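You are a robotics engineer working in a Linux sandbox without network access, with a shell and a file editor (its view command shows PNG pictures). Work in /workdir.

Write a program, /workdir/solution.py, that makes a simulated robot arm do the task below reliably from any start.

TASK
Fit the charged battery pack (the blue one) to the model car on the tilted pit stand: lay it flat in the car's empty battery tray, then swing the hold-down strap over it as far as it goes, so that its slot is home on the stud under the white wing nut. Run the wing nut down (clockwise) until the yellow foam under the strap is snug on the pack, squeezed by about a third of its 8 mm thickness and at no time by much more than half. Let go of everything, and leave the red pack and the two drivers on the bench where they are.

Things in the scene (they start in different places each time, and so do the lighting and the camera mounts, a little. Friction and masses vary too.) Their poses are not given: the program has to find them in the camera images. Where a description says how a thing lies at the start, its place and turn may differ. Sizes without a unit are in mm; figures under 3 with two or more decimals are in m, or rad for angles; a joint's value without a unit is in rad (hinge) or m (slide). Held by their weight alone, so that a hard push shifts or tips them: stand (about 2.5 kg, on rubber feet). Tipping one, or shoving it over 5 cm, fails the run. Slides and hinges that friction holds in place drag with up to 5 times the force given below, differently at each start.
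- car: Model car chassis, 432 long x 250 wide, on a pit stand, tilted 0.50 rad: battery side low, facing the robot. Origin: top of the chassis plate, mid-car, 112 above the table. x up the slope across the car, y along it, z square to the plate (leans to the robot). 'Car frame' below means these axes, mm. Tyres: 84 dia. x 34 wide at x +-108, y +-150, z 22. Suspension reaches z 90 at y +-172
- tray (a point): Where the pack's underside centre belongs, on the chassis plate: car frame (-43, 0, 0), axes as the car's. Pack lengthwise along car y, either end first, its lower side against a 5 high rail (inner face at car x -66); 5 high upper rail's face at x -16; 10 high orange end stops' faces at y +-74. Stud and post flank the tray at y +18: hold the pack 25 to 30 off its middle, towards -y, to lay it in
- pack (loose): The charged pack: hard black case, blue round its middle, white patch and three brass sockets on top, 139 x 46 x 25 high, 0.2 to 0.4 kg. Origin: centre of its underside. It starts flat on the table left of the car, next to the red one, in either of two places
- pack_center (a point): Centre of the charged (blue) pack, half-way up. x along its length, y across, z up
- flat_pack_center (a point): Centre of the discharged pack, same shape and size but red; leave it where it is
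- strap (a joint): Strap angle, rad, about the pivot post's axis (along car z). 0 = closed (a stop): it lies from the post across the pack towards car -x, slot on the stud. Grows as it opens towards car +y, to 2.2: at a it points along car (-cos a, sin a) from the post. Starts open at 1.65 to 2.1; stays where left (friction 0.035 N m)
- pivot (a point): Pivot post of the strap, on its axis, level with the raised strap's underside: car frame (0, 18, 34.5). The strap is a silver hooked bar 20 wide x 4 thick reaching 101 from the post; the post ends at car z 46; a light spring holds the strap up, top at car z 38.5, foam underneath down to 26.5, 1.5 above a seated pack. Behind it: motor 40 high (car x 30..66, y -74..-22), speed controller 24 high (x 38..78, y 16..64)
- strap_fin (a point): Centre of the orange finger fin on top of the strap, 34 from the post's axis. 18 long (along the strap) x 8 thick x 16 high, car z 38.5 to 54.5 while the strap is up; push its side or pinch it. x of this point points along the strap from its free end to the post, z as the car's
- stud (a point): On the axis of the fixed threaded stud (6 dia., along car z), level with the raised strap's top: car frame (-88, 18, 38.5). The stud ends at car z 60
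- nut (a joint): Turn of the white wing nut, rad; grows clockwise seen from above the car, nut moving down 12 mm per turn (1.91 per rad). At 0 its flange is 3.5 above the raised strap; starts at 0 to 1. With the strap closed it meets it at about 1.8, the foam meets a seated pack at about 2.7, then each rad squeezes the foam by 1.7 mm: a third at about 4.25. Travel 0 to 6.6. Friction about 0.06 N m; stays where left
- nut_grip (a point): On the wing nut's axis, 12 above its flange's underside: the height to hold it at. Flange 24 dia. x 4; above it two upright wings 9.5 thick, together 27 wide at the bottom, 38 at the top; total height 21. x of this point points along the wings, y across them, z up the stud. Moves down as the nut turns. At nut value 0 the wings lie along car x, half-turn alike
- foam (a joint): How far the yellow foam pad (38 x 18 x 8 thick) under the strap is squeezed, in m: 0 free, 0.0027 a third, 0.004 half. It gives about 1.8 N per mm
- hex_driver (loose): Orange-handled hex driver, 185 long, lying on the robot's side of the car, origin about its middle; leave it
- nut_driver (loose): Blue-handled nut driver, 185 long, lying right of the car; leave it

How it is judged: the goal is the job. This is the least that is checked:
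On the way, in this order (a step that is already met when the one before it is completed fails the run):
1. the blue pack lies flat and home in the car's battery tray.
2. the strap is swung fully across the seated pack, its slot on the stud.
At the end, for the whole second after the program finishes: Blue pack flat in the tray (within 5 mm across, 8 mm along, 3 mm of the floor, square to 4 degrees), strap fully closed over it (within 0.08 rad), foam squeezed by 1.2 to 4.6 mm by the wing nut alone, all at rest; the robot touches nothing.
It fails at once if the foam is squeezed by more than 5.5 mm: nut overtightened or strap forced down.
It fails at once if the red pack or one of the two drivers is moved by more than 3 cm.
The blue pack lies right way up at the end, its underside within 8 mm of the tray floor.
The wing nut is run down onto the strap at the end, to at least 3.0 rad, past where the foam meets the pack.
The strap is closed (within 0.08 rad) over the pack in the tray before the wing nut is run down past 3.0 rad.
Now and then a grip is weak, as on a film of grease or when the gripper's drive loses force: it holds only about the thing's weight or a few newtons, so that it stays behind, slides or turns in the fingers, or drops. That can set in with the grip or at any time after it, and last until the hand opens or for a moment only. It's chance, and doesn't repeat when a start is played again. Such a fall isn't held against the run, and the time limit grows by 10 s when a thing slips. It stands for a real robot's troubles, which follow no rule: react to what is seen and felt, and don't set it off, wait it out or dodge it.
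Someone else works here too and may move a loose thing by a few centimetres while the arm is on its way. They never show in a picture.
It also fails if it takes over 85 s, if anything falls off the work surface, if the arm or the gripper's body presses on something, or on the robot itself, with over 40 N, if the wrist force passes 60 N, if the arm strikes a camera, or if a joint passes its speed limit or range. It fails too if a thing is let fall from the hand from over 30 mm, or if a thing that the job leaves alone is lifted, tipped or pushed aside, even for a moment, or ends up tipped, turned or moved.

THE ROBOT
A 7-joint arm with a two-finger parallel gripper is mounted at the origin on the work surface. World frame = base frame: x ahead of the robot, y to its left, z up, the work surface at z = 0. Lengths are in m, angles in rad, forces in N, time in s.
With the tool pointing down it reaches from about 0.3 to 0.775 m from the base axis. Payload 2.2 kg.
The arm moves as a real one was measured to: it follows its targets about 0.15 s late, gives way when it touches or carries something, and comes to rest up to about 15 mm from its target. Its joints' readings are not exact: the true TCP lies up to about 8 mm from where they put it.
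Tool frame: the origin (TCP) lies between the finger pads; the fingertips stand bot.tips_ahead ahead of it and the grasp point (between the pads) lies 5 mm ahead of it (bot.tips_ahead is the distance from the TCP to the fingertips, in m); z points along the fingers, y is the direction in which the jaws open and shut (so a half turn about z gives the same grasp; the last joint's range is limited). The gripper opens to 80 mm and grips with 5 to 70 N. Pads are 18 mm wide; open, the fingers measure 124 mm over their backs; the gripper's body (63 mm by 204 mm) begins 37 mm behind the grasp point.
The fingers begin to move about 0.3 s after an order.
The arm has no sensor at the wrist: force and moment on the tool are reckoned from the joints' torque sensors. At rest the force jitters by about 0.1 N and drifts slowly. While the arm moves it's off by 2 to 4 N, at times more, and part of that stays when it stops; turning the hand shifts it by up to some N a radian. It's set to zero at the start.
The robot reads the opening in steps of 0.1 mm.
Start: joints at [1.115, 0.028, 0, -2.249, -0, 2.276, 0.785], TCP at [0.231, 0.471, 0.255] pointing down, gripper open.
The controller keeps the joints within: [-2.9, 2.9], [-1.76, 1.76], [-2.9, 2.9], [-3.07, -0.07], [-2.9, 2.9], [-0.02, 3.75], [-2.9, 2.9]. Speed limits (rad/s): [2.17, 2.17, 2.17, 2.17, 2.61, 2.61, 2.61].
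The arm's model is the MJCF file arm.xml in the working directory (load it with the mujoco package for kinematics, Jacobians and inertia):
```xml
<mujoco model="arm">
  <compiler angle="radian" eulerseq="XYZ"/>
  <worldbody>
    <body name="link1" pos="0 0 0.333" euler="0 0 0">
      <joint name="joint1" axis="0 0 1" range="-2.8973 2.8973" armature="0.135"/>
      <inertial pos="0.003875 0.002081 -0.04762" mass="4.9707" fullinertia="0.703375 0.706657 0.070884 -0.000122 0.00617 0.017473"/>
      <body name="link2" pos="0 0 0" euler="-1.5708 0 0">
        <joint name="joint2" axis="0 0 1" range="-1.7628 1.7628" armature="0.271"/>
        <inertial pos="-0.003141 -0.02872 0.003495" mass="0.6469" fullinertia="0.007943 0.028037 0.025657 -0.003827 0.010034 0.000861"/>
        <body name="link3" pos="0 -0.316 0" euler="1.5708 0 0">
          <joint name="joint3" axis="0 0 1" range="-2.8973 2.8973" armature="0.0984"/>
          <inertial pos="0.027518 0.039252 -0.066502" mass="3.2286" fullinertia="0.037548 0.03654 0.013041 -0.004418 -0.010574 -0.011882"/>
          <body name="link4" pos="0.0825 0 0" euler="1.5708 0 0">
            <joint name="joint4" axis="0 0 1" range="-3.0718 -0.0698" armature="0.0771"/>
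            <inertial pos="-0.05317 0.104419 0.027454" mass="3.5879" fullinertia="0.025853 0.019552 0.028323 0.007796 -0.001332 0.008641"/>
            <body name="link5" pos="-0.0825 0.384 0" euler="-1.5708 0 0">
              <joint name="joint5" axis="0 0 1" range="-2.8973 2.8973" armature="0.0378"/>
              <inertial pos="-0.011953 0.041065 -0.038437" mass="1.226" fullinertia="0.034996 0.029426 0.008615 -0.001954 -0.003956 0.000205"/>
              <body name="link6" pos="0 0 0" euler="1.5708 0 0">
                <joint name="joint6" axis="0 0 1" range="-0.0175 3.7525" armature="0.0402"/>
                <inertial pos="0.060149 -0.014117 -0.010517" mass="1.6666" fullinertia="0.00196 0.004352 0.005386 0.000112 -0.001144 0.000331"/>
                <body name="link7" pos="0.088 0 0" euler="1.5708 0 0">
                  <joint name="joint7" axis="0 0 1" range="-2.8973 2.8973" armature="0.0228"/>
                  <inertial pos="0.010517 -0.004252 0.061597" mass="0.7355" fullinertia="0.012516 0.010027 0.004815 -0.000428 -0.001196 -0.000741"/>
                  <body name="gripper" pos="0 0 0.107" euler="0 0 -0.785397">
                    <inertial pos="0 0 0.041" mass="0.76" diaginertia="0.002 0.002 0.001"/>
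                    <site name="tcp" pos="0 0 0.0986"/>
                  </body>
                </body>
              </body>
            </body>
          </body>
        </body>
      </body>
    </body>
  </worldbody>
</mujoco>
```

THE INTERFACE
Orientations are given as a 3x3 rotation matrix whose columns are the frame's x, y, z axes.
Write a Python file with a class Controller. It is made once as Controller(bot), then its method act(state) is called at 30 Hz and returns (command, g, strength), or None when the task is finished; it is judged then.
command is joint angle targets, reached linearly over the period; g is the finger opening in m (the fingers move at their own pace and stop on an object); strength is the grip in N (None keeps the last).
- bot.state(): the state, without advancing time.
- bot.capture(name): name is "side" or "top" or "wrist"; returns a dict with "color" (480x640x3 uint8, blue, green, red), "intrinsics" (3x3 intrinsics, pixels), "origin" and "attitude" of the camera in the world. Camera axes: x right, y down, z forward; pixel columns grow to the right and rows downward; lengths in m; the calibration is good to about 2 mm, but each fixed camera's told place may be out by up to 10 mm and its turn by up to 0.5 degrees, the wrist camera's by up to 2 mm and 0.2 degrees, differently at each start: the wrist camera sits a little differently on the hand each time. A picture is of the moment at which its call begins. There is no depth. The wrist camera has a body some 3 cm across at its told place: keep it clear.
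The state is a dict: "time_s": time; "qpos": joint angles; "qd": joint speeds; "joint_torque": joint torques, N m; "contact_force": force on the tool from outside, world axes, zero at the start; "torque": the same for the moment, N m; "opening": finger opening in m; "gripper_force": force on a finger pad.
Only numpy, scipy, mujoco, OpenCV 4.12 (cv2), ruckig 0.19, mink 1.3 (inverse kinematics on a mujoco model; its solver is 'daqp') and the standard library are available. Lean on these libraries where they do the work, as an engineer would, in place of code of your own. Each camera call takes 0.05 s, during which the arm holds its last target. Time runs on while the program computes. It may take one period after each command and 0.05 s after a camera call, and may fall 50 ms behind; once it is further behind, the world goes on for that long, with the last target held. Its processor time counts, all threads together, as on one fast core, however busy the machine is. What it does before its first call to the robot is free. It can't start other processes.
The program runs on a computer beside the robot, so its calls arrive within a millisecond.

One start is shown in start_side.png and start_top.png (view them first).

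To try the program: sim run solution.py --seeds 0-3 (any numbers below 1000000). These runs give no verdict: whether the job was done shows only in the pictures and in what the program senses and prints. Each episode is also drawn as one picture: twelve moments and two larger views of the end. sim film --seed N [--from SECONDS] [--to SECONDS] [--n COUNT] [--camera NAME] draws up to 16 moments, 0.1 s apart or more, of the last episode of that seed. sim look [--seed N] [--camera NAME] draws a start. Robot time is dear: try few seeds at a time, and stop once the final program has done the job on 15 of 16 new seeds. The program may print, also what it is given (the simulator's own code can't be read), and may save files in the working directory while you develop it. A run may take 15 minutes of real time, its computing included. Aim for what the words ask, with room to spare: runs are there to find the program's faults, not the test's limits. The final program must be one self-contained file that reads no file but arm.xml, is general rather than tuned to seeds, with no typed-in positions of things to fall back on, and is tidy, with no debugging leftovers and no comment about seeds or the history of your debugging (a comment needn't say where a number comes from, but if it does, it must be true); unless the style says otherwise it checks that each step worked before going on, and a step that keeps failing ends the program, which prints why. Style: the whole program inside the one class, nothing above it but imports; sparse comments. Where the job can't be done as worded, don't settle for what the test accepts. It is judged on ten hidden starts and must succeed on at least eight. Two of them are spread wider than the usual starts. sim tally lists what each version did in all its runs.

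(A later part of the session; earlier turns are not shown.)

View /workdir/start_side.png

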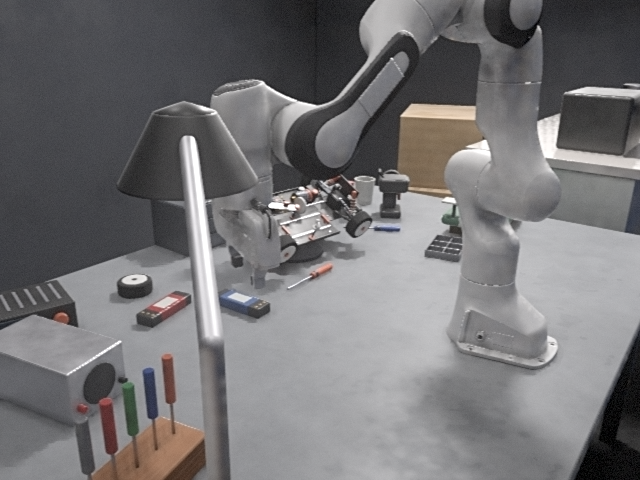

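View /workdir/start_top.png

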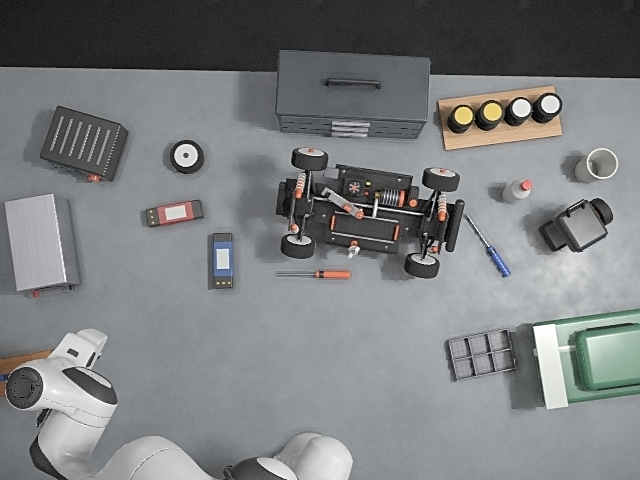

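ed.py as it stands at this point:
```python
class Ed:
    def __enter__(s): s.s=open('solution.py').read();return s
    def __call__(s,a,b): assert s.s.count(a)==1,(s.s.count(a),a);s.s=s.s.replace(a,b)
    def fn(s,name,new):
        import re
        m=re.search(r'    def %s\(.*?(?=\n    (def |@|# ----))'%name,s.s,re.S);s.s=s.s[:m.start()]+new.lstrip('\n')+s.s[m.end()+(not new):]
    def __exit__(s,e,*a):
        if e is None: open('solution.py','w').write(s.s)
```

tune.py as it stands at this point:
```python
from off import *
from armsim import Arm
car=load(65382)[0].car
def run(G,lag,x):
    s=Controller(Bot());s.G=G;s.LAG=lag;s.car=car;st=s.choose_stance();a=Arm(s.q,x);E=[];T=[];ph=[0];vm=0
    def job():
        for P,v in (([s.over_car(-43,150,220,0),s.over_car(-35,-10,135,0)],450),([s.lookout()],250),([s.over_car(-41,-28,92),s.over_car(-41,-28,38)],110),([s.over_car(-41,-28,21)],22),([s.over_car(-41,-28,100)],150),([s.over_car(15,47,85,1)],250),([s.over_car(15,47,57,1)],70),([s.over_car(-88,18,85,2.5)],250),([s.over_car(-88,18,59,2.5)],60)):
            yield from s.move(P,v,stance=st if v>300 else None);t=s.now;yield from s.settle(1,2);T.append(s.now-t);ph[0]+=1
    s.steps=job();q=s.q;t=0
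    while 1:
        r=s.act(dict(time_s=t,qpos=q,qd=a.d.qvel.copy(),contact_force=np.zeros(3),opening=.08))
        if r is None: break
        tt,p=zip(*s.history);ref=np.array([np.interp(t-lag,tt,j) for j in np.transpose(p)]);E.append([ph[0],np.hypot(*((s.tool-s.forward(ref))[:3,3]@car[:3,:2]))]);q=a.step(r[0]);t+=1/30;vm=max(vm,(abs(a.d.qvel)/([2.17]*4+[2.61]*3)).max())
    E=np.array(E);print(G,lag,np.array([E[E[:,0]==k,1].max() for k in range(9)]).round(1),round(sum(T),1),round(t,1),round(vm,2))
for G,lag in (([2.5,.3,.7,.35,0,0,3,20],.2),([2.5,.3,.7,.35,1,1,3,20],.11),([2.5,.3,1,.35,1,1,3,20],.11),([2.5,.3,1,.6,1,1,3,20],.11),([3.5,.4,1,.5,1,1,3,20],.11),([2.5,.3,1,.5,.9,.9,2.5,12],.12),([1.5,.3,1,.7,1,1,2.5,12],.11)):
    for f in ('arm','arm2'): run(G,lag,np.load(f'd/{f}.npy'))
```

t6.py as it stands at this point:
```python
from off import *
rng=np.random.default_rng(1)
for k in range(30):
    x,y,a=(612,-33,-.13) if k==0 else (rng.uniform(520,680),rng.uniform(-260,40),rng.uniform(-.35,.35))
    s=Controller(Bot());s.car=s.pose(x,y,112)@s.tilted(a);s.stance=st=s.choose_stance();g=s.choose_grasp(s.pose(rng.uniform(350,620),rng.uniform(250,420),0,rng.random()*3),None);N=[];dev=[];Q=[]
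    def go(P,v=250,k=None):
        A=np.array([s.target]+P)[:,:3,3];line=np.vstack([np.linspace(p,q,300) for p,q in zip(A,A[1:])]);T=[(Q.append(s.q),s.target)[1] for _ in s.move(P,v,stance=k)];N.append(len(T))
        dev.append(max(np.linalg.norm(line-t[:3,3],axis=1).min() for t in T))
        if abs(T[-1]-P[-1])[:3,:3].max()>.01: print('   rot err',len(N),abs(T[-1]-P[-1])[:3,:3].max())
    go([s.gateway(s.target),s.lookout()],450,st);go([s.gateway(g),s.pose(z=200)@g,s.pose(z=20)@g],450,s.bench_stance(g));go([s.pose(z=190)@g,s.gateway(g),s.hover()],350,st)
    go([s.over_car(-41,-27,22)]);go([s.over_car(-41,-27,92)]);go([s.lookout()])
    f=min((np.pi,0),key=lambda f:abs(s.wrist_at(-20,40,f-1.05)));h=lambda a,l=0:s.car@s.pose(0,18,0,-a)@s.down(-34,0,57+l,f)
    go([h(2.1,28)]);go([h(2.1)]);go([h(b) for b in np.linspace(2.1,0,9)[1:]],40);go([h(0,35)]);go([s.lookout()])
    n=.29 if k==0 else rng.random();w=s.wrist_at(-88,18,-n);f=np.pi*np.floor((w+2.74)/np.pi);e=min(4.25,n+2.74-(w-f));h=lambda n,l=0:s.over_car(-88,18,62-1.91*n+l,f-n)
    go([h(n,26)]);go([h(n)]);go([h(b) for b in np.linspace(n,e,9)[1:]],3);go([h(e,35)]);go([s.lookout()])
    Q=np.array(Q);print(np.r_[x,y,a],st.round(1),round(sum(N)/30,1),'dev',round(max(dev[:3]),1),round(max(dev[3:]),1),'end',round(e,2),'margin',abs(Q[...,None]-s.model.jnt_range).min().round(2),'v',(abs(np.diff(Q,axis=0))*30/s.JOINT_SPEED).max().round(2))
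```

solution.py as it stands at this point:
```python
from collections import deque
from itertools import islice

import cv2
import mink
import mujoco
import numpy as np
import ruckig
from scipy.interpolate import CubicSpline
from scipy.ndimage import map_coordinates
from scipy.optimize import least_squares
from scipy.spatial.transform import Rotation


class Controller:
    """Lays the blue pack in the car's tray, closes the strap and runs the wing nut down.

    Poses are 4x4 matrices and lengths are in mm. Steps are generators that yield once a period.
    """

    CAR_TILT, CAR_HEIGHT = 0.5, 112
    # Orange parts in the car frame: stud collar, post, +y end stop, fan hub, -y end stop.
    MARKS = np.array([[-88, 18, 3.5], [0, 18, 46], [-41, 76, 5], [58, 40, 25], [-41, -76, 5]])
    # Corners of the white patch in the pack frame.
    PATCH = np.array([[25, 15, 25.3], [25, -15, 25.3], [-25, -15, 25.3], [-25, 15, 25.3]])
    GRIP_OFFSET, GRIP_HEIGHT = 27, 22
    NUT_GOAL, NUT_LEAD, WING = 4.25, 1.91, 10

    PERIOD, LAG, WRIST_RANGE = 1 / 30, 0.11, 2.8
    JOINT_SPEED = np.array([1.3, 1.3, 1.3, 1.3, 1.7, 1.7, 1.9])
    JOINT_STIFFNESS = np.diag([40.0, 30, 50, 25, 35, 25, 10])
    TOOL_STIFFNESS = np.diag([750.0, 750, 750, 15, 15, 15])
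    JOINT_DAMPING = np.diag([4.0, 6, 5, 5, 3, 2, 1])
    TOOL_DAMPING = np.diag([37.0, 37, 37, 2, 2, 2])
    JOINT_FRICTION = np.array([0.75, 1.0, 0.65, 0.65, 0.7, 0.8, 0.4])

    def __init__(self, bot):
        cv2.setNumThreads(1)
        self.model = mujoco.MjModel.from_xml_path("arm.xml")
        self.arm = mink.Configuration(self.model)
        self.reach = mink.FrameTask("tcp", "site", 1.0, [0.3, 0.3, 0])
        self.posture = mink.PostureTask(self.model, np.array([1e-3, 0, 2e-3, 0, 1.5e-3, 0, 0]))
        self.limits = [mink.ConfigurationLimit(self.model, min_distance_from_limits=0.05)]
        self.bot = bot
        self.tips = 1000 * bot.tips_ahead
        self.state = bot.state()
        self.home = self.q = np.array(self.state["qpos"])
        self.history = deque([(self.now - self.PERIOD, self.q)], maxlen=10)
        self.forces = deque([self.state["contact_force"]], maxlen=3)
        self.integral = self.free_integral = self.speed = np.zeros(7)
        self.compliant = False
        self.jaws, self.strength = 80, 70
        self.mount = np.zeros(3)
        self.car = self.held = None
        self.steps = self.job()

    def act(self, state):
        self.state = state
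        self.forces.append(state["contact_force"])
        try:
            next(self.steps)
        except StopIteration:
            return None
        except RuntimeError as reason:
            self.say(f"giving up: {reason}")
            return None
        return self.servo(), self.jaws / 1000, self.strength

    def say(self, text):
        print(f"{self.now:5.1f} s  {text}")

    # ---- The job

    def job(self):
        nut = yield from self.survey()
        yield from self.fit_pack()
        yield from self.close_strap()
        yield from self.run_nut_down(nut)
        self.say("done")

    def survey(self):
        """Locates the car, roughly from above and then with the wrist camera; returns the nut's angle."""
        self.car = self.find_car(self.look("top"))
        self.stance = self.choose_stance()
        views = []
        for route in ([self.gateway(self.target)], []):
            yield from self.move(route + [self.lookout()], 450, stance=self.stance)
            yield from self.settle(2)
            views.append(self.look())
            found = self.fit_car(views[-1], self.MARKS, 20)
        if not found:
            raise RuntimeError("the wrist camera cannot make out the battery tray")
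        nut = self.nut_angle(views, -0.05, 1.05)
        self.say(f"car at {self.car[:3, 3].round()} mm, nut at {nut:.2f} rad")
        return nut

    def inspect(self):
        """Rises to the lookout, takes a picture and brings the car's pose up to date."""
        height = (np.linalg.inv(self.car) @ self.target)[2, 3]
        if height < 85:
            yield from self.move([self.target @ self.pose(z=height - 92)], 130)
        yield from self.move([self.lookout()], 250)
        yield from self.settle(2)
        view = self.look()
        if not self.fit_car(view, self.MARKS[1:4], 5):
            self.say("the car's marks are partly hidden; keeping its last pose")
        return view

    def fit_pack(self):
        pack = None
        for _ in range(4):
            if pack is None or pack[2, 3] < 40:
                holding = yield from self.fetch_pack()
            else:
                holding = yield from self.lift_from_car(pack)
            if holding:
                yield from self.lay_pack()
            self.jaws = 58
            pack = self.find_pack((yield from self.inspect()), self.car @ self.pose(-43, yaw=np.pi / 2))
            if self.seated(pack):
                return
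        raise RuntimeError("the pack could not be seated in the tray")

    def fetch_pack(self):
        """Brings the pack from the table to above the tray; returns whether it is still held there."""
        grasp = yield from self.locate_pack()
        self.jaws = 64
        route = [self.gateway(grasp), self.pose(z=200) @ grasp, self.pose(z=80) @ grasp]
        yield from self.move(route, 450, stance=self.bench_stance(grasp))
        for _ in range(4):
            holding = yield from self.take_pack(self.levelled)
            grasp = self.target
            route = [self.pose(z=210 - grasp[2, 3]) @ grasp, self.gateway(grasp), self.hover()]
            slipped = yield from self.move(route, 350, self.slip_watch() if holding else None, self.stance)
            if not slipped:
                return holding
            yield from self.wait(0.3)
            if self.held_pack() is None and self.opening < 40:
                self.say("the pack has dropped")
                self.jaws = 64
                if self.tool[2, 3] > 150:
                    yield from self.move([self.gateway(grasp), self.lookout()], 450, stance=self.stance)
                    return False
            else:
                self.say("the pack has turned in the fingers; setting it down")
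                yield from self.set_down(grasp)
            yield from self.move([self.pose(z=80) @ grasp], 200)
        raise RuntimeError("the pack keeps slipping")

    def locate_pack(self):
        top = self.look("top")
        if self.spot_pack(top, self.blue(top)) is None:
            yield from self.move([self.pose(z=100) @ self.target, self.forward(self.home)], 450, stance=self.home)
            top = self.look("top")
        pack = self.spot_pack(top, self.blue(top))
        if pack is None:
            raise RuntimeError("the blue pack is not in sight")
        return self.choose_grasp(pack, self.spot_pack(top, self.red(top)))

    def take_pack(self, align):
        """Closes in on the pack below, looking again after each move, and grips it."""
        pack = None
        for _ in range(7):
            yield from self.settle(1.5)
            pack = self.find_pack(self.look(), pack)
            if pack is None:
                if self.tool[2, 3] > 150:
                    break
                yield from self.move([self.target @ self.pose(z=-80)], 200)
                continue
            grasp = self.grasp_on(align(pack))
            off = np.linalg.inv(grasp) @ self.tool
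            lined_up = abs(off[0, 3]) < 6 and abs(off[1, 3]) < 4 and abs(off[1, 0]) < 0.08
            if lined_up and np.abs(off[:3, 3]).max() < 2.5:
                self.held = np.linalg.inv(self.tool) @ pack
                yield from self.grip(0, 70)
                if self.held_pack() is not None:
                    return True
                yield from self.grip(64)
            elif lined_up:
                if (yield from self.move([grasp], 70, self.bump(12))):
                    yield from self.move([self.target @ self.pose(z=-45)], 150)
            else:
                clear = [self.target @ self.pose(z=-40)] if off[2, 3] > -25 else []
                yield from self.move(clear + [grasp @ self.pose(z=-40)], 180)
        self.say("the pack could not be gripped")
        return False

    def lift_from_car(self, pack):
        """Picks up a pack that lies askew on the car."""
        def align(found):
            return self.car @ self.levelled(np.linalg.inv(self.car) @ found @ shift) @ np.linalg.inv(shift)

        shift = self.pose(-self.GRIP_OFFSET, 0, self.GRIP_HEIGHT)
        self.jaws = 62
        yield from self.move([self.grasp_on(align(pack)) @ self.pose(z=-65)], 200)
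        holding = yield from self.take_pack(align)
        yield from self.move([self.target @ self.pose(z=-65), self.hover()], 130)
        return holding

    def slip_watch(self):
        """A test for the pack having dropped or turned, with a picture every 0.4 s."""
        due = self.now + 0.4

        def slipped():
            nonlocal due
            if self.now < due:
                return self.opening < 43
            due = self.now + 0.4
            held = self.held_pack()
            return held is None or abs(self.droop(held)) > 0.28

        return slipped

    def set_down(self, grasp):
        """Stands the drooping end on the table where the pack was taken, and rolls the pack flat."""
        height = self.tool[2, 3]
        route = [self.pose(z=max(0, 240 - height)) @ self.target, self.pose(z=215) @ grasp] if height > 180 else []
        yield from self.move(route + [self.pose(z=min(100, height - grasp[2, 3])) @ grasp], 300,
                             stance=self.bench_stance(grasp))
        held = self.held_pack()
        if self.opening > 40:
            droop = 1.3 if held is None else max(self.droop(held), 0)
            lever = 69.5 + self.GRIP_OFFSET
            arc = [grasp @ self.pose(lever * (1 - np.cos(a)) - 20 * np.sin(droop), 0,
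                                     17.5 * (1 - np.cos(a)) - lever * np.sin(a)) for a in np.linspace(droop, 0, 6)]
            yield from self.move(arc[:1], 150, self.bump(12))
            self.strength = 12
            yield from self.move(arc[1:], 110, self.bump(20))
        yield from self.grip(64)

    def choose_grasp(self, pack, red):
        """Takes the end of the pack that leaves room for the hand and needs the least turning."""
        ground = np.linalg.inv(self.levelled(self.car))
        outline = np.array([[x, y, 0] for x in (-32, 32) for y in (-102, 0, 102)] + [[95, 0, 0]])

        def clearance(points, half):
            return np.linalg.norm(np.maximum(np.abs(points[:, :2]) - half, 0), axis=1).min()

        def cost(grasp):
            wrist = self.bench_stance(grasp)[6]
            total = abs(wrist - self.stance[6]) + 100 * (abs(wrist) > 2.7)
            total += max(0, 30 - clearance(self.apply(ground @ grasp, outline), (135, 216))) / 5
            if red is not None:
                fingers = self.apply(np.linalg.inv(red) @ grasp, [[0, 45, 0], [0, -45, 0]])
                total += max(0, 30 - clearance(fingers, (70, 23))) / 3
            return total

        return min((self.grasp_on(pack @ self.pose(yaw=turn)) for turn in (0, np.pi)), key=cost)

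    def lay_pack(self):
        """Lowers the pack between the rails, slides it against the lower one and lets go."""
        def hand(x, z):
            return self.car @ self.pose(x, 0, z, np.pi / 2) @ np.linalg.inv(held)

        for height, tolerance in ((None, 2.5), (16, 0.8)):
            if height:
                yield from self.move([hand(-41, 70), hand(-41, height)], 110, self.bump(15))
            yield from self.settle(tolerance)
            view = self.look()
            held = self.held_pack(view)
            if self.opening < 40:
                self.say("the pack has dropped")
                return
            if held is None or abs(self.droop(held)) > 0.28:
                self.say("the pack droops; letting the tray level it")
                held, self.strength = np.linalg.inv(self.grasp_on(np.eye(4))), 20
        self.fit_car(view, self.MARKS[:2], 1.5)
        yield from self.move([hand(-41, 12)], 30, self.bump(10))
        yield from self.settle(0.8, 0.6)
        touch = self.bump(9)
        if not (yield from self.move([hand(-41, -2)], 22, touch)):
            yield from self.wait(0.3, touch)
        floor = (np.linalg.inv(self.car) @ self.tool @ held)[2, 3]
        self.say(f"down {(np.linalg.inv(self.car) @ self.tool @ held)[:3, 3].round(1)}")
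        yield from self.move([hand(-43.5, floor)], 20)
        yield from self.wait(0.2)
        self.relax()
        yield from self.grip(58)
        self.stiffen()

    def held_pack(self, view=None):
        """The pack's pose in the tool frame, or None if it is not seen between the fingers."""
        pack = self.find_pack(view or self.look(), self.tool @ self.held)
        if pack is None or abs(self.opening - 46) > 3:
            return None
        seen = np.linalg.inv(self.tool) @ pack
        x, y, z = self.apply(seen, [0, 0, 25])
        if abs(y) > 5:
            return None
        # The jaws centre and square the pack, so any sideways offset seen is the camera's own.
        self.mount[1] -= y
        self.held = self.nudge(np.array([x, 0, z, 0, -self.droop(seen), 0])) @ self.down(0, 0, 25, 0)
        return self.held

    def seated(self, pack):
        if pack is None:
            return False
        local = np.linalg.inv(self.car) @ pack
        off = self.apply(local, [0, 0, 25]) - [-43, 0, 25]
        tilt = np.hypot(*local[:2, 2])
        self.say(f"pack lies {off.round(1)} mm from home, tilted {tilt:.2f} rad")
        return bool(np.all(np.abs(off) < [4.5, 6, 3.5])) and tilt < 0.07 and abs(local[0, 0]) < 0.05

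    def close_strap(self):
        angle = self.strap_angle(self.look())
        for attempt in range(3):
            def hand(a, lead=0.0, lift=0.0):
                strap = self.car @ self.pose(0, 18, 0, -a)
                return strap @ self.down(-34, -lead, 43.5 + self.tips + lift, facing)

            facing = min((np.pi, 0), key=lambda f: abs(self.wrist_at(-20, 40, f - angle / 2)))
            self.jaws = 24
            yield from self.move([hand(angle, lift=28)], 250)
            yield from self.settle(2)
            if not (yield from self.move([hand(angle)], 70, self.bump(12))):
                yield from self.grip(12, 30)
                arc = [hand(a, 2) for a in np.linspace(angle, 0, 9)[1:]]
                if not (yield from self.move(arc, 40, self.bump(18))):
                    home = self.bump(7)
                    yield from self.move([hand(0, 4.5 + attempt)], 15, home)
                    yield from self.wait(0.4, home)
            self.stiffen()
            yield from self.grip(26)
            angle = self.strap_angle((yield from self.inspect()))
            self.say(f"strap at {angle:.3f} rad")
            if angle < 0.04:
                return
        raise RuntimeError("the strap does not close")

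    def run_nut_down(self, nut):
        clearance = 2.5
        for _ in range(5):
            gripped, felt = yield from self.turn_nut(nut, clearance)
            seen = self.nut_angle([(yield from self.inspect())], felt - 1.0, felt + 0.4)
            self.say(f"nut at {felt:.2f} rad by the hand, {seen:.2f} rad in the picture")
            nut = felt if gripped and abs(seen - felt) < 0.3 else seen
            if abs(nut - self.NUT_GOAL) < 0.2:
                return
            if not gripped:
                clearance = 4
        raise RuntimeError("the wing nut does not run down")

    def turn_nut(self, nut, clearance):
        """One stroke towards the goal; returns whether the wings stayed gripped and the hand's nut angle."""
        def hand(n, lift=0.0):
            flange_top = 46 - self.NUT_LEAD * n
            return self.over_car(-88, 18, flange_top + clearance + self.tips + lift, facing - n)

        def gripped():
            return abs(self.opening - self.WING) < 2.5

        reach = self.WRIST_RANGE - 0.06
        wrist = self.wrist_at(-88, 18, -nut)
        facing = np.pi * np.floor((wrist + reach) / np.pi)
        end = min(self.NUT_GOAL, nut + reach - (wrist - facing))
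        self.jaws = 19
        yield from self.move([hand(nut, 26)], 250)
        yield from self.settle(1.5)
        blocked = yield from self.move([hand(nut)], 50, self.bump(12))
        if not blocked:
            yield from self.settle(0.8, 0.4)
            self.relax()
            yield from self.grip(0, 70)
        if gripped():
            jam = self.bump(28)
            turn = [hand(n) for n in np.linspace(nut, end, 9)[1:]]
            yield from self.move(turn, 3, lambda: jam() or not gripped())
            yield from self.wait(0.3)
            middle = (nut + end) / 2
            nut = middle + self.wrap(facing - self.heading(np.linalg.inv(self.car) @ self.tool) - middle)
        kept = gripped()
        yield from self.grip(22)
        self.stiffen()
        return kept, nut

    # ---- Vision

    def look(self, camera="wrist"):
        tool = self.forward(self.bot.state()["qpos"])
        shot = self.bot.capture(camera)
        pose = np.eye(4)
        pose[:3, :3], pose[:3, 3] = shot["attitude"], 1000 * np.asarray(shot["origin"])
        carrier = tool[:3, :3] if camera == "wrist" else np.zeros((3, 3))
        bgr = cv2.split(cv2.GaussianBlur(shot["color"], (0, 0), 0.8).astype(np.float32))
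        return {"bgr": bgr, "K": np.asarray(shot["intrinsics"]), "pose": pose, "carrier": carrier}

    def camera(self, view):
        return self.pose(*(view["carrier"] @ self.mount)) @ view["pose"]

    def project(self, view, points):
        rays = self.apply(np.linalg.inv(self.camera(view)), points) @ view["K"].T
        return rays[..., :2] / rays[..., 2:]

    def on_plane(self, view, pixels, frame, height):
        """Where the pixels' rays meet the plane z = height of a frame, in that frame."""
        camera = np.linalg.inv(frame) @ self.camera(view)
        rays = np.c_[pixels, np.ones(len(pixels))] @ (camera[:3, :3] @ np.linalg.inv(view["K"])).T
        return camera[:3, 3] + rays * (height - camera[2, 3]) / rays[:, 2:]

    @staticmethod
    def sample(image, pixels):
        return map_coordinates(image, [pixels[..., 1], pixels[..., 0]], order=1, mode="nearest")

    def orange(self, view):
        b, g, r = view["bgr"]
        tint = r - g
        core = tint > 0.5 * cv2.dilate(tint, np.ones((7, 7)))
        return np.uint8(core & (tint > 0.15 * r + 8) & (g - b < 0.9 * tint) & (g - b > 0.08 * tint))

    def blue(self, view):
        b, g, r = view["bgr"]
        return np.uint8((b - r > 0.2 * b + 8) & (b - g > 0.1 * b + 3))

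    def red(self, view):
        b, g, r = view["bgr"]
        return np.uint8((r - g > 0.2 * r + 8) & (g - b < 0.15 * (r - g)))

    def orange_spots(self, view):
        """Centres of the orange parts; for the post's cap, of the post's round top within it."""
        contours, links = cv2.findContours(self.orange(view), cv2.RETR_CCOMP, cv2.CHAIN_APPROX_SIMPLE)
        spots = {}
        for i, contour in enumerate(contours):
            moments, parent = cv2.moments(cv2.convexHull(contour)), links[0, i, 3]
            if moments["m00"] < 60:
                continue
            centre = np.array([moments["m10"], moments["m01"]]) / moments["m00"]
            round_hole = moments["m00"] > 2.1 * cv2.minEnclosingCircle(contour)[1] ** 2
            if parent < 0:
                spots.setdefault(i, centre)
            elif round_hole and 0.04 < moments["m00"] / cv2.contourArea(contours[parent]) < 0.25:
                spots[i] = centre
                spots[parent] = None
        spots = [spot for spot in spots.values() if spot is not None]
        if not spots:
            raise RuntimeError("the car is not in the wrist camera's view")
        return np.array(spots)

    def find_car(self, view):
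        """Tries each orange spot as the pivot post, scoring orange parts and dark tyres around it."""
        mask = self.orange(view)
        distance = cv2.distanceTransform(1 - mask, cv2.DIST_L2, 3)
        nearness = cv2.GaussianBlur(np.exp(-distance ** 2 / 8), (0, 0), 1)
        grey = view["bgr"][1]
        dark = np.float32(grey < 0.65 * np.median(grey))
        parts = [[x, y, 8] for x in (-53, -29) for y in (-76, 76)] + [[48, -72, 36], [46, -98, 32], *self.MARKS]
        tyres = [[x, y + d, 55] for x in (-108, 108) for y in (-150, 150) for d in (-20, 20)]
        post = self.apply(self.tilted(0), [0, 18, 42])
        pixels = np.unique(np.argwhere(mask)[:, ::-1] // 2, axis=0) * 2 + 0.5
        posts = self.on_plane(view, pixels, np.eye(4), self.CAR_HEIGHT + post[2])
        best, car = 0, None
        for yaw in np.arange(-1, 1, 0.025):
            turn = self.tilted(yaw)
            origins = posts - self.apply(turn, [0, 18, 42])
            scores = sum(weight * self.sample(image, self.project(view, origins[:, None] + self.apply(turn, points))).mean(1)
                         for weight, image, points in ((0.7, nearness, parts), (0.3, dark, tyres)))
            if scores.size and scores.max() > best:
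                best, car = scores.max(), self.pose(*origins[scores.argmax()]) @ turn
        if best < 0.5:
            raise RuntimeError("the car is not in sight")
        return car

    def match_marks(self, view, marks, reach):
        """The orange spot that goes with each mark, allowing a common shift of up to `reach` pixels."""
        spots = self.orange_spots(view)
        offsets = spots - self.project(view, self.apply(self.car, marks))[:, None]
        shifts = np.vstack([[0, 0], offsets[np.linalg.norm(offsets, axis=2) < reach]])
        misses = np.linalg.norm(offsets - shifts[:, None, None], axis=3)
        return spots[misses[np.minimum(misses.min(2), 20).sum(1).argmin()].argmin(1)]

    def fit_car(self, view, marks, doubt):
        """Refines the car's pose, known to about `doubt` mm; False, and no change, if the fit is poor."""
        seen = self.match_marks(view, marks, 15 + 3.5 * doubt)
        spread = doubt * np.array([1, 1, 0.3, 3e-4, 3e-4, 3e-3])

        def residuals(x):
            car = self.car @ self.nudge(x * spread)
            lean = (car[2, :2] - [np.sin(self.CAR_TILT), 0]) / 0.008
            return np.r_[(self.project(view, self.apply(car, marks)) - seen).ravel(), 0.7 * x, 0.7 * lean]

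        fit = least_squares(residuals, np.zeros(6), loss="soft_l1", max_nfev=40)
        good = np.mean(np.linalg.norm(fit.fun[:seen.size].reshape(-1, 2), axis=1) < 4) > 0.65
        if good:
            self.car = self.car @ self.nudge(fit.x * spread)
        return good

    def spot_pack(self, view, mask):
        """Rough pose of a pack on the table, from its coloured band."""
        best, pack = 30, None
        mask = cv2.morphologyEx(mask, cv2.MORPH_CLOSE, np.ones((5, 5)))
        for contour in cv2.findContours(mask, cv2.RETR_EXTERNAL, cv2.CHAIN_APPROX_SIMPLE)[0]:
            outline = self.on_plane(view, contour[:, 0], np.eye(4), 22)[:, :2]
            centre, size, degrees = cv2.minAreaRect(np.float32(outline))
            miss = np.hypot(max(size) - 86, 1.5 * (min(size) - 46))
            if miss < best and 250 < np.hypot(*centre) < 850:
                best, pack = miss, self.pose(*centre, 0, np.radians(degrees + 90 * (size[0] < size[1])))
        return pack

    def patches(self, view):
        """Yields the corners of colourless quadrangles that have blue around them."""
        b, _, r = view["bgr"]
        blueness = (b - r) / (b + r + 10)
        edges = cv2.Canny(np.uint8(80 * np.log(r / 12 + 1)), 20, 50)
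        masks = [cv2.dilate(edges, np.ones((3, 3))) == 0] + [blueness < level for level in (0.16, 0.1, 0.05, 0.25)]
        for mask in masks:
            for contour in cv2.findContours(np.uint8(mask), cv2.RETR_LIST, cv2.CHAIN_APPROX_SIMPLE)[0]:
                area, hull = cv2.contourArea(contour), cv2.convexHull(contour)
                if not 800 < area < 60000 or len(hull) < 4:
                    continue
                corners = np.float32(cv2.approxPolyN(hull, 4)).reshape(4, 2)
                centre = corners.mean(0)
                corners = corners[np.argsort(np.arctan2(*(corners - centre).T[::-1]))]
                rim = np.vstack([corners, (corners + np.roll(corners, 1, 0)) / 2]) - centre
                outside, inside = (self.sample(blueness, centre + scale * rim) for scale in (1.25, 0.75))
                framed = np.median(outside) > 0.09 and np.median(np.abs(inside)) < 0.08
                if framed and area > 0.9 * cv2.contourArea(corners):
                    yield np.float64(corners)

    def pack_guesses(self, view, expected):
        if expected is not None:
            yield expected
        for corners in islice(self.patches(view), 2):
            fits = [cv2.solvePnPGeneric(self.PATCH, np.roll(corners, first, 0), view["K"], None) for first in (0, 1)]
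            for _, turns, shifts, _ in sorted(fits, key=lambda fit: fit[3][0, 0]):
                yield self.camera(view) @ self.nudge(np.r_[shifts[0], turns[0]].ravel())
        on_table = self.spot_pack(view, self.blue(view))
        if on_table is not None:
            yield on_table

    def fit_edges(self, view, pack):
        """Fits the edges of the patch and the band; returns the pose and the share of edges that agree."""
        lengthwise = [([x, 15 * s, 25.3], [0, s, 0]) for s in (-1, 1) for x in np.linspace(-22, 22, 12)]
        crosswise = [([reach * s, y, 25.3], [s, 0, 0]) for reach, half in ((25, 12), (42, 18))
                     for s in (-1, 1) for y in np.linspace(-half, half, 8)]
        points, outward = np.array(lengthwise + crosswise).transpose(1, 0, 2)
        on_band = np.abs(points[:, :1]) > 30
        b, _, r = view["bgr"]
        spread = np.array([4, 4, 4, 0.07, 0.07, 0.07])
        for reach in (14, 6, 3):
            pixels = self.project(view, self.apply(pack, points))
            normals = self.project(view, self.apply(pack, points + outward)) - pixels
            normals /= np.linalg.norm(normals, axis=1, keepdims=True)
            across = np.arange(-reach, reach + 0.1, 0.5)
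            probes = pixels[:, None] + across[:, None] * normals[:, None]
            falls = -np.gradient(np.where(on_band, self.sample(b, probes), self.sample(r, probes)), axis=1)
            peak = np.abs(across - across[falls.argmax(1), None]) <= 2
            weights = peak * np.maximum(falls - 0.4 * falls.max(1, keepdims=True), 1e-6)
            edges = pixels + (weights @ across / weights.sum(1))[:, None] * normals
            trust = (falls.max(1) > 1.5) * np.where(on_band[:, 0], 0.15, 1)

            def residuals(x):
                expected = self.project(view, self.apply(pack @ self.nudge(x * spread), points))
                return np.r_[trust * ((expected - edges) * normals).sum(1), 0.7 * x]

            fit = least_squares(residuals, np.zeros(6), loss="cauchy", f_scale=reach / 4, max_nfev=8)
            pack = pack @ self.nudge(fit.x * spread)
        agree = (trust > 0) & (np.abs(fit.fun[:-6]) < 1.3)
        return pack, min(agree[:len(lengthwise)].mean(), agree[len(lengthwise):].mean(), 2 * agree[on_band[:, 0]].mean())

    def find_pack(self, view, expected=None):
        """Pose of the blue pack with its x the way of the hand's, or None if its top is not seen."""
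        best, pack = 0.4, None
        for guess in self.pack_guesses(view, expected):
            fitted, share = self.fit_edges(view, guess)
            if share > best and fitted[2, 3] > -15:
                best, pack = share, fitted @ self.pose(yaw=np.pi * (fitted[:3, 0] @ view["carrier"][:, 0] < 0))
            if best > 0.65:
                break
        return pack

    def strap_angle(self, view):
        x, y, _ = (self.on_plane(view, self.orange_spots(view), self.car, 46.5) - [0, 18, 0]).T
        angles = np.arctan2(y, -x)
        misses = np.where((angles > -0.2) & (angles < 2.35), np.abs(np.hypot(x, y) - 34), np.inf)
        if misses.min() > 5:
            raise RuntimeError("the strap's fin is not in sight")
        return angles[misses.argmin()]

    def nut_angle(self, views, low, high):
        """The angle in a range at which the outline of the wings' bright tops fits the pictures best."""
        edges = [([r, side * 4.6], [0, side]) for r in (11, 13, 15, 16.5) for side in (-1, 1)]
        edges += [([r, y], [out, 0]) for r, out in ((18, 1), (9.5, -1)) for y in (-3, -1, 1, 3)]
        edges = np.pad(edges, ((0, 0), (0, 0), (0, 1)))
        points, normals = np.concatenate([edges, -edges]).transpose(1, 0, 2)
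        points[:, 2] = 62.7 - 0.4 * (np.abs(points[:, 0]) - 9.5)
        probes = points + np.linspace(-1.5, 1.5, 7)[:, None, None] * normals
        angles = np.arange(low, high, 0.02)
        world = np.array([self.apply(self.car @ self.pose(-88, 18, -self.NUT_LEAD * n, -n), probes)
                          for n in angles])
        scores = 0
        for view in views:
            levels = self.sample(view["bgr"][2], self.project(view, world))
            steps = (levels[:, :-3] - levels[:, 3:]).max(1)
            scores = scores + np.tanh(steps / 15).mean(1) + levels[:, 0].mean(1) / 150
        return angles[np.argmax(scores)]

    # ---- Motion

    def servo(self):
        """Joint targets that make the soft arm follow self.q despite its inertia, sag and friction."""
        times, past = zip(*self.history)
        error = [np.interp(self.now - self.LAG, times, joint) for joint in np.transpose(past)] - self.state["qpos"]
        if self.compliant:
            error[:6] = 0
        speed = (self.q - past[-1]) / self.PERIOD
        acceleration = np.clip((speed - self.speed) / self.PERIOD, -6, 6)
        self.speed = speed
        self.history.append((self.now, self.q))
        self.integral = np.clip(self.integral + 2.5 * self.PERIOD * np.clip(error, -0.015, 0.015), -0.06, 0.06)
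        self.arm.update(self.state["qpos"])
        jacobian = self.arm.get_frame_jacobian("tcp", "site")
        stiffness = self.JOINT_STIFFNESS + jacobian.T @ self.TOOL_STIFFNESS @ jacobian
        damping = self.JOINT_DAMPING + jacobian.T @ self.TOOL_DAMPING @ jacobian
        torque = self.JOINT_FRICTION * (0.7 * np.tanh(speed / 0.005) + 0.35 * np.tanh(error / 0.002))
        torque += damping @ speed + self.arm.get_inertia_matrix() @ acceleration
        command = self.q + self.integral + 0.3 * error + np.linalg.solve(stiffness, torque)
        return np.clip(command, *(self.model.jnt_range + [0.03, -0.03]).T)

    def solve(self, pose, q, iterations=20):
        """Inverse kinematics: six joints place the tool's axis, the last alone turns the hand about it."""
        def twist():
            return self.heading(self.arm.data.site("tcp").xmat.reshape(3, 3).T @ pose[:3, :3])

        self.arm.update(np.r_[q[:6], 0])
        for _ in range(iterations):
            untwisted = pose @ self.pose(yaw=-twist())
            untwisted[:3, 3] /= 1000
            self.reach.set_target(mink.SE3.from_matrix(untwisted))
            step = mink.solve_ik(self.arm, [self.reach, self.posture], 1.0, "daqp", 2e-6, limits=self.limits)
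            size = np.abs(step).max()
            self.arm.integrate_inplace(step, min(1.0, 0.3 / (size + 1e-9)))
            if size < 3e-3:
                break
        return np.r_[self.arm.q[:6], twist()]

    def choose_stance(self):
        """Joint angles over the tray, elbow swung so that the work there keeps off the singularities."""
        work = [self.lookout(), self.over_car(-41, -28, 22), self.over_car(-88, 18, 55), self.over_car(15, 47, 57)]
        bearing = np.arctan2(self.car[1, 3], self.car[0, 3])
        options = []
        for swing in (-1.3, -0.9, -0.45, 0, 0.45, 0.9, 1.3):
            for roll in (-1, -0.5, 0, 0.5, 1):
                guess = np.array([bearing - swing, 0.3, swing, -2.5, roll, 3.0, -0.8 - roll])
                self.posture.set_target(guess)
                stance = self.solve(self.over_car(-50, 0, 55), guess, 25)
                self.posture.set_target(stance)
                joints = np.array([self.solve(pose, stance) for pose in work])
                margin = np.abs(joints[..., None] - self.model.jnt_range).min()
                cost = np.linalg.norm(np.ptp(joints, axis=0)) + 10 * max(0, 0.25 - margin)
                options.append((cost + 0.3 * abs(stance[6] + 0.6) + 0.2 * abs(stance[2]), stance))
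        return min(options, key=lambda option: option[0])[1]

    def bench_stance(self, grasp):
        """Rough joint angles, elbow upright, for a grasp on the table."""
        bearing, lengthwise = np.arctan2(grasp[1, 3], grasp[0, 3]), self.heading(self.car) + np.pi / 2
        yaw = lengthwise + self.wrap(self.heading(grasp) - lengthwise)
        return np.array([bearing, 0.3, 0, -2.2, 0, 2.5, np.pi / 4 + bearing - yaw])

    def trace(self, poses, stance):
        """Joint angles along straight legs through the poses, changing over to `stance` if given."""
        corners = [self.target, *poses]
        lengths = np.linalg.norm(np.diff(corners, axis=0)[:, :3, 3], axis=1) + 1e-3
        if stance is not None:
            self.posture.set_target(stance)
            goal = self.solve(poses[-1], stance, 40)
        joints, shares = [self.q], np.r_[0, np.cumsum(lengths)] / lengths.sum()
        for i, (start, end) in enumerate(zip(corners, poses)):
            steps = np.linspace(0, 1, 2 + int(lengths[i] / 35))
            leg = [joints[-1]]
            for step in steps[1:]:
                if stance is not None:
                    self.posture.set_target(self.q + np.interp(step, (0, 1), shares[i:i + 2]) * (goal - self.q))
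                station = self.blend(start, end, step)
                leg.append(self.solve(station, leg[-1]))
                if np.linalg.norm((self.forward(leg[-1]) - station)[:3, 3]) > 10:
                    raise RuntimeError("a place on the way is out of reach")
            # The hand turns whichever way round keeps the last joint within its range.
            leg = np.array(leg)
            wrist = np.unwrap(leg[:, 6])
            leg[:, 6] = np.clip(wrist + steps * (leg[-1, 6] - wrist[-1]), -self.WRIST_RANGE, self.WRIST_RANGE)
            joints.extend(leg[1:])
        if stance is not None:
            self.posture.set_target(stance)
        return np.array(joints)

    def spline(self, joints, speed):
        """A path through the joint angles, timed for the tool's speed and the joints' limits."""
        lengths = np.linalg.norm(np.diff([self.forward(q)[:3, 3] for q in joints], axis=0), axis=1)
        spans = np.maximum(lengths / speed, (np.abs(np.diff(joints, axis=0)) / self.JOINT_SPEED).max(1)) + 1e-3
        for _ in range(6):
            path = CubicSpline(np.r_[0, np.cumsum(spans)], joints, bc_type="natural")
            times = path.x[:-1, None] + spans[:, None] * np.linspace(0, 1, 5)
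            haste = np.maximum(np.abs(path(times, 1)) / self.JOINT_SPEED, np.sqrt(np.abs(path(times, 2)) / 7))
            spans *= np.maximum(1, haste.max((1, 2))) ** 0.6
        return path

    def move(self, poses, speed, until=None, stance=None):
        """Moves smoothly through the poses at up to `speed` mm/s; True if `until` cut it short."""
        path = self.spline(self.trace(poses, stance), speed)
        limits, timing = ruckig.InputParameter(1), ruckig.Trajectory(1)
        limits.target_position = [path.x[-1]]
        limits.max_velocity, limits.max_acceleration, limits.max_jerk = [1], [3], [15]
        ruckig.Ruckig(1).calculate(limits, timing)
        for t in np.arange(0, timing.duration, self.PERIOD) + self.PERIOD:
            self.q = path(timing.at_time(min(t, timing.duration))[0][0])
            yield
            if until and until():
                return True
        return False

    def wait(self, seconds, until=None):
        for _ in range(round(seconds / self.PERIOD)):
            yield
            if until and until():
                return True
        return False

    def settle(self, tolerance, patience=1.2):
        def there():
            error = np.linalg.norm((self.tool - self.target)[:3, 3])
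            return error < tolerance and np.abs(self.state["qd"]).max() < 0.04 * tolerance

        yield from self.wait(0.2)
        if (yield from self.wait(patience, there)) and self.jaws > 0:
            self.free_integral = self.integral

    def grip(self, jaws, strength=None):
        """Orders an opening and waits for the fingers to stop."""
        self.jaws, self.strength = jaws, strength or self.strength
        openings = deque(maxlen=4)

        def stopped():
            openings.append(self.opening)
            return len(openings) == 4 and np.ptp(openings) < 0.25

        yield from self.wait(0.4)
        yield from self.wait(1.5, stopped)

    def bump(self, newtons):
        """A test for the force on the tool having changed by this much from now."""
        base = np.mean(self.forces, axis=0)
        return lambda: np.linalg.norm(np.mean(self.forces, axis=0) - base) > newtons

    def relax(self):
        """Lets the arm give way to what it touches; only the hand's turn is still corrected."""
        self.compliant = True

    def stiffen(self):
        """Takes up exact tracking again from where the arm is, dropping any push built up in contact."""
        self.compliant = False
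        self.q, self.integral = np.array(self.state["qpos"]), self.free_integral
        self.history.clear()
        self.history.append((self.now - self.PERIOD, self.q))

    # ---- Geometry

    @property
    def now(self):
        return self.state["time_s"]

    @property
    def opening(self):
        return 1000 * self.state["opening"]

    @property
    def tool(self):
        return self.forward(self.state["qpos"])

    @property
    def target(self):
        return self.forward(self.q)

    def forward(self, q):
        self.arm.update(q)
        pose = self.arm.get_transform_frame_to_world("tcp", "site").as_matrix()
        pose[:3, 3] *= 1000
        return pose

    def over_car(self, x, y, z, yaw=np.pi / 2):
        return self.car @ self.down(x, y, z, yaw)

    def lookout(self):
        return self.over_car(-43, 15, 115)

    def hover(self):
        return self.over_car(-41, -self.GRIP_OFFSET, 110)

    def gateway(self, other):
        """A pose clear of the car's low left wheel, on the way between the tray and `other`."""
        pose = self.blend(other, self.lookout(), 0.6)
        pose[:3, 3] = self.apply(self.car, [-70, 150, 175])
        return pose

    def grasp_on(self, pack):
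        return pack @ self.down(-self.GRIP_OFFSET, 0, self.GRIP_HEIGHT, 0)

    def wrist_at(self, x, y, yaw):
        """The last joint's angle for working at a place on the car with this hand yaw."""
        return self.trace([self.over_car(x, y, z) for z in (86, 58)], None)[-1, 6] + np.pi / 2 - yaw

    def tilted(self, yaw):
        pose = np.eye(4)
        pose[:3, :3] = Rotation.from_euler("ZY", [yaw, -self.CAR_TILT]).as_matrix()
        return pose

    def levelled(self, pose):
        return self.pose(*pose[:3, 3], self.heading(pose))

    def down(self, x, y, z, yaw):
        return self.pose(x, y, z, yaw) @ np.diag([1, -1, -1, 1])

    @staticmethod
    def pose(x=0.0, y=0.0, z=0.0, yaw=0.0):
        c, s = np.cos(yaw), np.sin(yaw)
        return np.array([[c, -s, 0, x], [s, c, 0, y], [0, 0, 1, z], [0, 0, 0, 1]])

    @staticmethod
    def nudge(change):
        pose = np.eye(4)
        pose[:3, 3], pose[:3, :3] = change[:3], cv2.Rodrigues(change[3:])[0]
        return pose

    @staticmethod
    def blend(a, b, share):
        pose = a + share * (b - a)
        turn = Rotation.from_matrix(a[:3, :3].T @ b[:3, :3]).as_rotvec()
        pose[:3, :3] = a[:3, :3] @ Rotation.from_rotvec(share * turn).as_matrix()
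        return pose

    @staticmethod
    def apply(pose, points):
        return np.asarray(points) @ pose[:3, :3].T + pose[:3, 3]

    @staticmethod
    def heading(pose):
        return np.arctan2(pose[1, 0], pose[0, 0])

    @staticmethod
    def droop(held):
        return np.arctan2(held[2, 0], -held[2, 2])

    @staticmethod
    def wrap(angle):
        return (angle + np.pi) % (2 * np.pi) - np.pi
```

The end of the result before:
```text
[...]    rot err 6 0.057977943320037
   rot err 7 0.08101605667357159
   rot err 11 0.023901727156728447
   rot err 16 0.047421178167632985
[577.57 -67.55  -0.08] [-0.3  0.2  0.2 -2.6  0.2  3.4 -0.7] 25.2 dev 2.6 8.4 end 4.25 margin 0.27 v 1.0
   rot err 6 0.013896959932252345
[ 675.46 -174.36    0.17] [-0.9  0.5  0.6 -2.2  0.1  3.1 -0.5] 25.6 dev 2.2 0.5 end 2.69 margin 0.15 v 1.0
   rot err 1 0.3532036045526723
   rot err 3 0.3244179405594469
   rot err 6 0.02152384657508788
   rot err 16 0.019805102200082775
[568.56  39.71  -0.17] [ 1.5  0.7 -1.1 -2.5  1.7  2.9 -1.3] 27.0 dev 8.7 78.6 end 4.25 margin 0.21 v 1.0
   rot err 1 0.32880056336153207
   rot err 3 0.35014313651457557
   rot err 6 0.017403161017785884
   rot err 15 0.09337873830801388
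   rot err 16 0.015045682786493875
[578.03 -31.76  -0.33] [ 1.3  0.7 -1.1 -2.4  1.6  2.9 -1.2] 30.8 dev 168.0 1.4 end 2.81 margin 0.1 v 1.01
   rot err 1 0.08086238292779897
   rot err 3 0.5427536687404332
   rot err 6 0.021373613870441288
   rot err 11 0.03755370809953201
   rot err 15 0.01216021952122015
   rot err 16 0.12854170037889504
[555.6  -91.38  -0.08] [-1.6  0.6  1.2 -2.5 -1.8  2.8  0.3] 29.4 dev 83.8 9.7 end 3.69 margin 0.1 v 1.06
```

```bash
cd /workdir; python - <<'E'
from ed import Ed
with Ed() as r:
    r("np.array([1e-3, 0, 2e-3, 0, 1.5e-3, 0, 0])","np.array([1e-3, 1e-3, 1e-3, 1e-3, 1.3e-3, 1e-3, 1])")
    r('''    def solve(self, pose, q, iterations=20):
        """Inverse kinematics: six joints place the tool's axis, the last alone turns the hand about it."""''','''    def solve(self, pose, near):
        """The closest joint angles for a pose: six joints place the tool's axis, the last turns the hand."""''')
    r("""        self.arm.update(np.r_[q[:6], 0])
        for _ in range(iterations):""","""        self.arm.update(np.r_[near[:6], 0])
        self.posture.set_target_from_configuration(self.arm)
        for _ in range(30):""")
    r('"daqp", 2e-6','"daqp", 1e-6')
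    r.fn('trace','''
    def trace(self, poses, stance=None):
        """Joint angles along straight legs through the poses, drawn gradually towards a stance."""
        corners = [self.target, *poses]
        lengths = np.linalg.norm(np.diff(corners, axis=0)[:, :3, 3], axis=1) + 1e-3
        goal = self.solve(poses[-1], self.stance if stance is None else stance)
        joints, left = [self.q], lengths.sum()
        for start, end, length in zip(corners, poses, lengths):
            steps = np.linspace(0, 1, 2 + int(length / 20))
            leg, stride = [joints[-1]], length * steps[1]
            for step in steps[1:]:
                pull = goal - leg[-1]
                pull *= stride / max(left, 200 * np.abs(pull[:6]).max())
                left -= stride
                station = self.blend(start, end, step)
                leg.append(self.solve(station, leg[-1] + pull))
                if np.linalg.norm((self.forward(leg[-1]) - station)[:3, 3]) > 10:
                    raise RuntimeError("a place on the way is out of reach")
            # The hand turns whichever way round keeps the last joint within its range.
            leg = np.array(leg)
            wrist = np.unwrap(leg[:, 6])
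            leg[:, 6] = np.clip(wrist + steps * (leg[-1, 6] - wrist[-1]), -self.WRIST_RANGE, self.WRIST_RANGE)
            joints.extend(leg[1:])
        return np.array(joints)
''')
    r("""                self.posture.set_target(guess)
                stance = self.solve(self.over_car(-50, 0, 55), guess, 25)
                self.posture.set_target(stance)
""","""                stance = self.solve(self.over_car(-50, 0, 55), guess)
""")
    r("(86, 58)], None)","(86, 58)])")
    r("""        path = self.spline(self.trace(poses, stance), speed)
""","""        joints = self.trace(poses, stance)
        if speed > 300:
            for _ in range(4):  # round the corners of long, fast moves
                joints[1:-1] = (joints[:-2] + 2 * joints[1:-1] + joints[2:]) / 4
        path = self.spline(joints, speed)
""")
    r.s=r.s.replace(", stance=self.stance)",")").replace("else None, self.stance)","else None)")
E
sed -i "s/round(sum(N)\/30,1),/np.array([sum(N[:3]),sum(N[3:])])\/30,(Q[-1]-st)[[2,4]].round(1),/" t6.py; time python t6.py
```

```text
[612.   -33.    -0.13] [ 0.2  0.3 -0.3 -2.5 -0.3  3.3 -0.4] [ 6.27 16.27] [-0.3 -0.1] dev 9.1 0.3 end 4.25 margin 0.34 v 1.0
[ 671.78 -166.45   -0.05] [-0.7  0.5  0.4 -2.2 -0.4  3.2 -0.8] [ 6.73 16.4 ] [0.2 0.1] dev 8.1 0.3 end 4.25 margin 0.46 v 1.0
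[640.56 -98.56  -0.12] [-0.2  0.3  0.1 -2.4 -0.1  3.3 -0.8] [ 6.13 16.3 ] [ 0. -0.] dev 9.0 0.3 end 4.25 margin 0.39 v 1.0
[ 584.5  -198.96   -0.17] [-0.8  0.3  0.3 -2.5 -0.4  3.3 -0.7] [ 6.97 15.93] [0.6 0.1] dev 9.2 0.3 end 4.25 margin 0.32 v 1.0
[673.87 -42.56   0.03] [-0.3  0.4  0.2 -2.3 -0.3  3.2 -0.7] [ 5.87 15.83] [0.2 0.1] dev 9.9 0.3 end 4.25 margin 0.43 v 1.0
[538.54 -72.95   0.19] [-1.1  0.3  0.7 -2.7 -0.8  3.3 -0.6] [ 8.07 18.4 ] [ 1.  -0.1] dev 8.7 0.8 end 4.25 margin 0.11 v 1.0
[ 593.49 -241.3     0.1 ] [-1.6  0.7  0.9 -2.3 -1.   3.  -0.7] [ 8.07 15.7 ] [0.3 0.1] dev 7.9 0.3 end 4.25 margin 0.21 v 1.0
[ 601.52 -106.73    0.18] [-1.1  0.4  0.7 -2.5 -0.7  3.2 -0.7] [ 7.2  16.37] [0.6 0. ] dev 8.5 0.3 end 4.25 margin 0.27 v 1.0
[550.66 -19.29  -0.22] [ 1.3  0.5 -1.1 -2.5  1.8  3.  -1.9] [ 6.07 17.1 ] [-0.5 -1. ] dev 9.8 0.8 end 4.25 margin 0.21 v 1.0
[ 595.51 -177.79   -0.35] [-0.1  0.3 -0.2 -2.5 -0.2  3.3 -0.5] [ 6.87 16.37] [-0.2 -0.1] dev 8.3 0.3 end 4.25 margin 0.35 v 1.0
[554.43 -68.2    0.21] [-1.1  0.3  0.7 -2.6 -0.7  3.3 -0.7] [ 7.67 18.23] [ 0.8 -0.1] dev 9.8 0.6 end 4.25 margin 0.15 v 1.0
[587.63 -83.15  -0.33] [ 0.5  0.3 -0.7 -2.6 -0.5  3.3 -0.1] [ 6.53 15.77] [-0.5 -0.3] dev 9.2 0.4 end 4.12 margin 0.21 v 1.0
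[ 625.66 -186.33    0.19] [-1.4  0.7  0.9 -2.2 -1.   3.  -0.7] [ 7.77 15.63] [0.3 0.1] dev 9.7 0.3 end 4.25 margin 0.26 v 1.0
   rot err 4 0.010875693082489604
   rot err 8 0.09987438091058604
[ 546.32 -147.46   -0.13] [-1.6  0.5  1.  -2.5 -1.8  3.   0.4] [ 7.5  19.53] [0.5 0.7] dev 8.2 1.4 end 4.25 margin 0.09 v 1.01
[ 562.   -133.64   -0.28] [ 0.1  0.2 -0.4 -2.6 -0.5  3.4 -0.3] [ 6.43 16.63] [-0.7 -0.3] dev 8.9 0.8 end 4.24 margin 0.16 v 1.0
[589.     0.2    0.09] [-0.4  0.3  0.4 -2.6  0.2  3.4 -1.1] [ 6.7  16.93] [0.6 0.3] dev 9.4 1.0 end 4.25 margin 0.2 v 1.0
[ 679.38 -187.04   -0.17] [-0.5  0.5  0.2 -2.2 -0.3  3.2 -0.7] [ 6.9 15.7] [0.1 0.1] dev 8.7 0.3 end 4.25 margin 0.49 v 1.0
[ 540.59 -147.13   -0.06] [-1.6  0.5  1.  -2.5 -1.7  3.   0.3] [ 7.67 18.27] [0.5 0.7] dev 9.8 0.9 end 4.25 margin 0.11 v 1.0
[ 636.24 -150.5    -0.04] [-0.7  0.4  0.4 -2.4 -0.3  3.2 -0.8] [ 6.57 16.23] [0.4 0.1] dev 9.7 0.3 end 4.25 margin 0.4 v 1.0
[ 570.26 -166.09    0.05] [-1.2  0.4  0.7 -2.5 -0.6  3.3 -0.8] [ 8.03 16.63] [ 0.7 -0. ] dev 8.9 0.3 end 4.25 margin 0.21 v 1.0
[615.52  15.31   0.13] [-0.3  0.3  0.2 -2.5 -0.3  3.3 -0.7] [ 5.7  16.63] [0.5 0.2] dev 9.0 0.3 end 4.25 margin 0.34 v 1.0
[ 541.23 -108.18    0.2 ] [-1.3  0.3  0.8 -2.6 -0.7  3.3 -0.8] [ 7.53 18.63] [ 0.7 -0.1] dev 8.3 0.6 end 4.25 margin 0.11 v 1.0
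[ 674.39 -139.51   -0.14] [-0.4  0.4  0.1 -2.3 -0.2  3.2 -0.7] [ 6.27 16.27] [0.1 0. ] dev 9.3 0.3 end 4.25 margin 0.46 v 1.0
[ 582.8  -190.43    0.24] [-1.6  0.7  1.  -2.4 -1.   3.  -0.9] [ 7.9  16.07] [0.3 0.1] dev 8.9 0.3 end 4.25 margin 0.16 v 1.0
[ 603.44 -167.31   -0.07] [-0.8  0.4  0.4 -2.5 -0.5  3.3 -0.7] [ 7.47 16.  ] [0.6 0.1] dev 10.1 0.3 end 4.25 margin 0.34 v 1.0
[577.57 -67.55  -0.08] [-0.1  0.2 -0.  -2.6 -0.2  3.4 -0.6] [ 6.4  16.67] [0.1 0.4] dev 8.8 1.2 end 4.25 margin 0.27 v 1.0
[ 675.46 -174.36    0.17] [-1.3  0.8  0.9 -2.1 -1.   2.9 -0.7] [ 7.43 16.47] [0.2 0.1] dev 8.2 0.3 end 4.25 margin 0.37 v 1.0
[568.56  39.71  -0.17] [-0.4  0.2  0.3 -2.4 -1.7  3.   1. ] [ 6.13 14.5 ] [0.  0.5] dev 8.0 0.3 end 3.13 margin 0.15 v 1.0
[578.03 -31.76  -0.33] [-0.5  0.2  0.3 -2.4 -1.6  3.   0.9] [ 5.8 15. ] [0.1 0.5] dev 9.7 0.3 end 3.16 margin 0.15 v 1.0
   rot err 16 0.017127880616470637
[555.6  -91.38  -0.08] [-0.3  0.2 -0.  -2.7 -0.4  3.4 -0.6] [ 7.33 18.67] [ 1.5 -0.5] dev 9.1 7.9 end 4.25 margin 0.21 v 1.01

real	0m7.237s
user	0m7.514s
sys	0m0.145s
```

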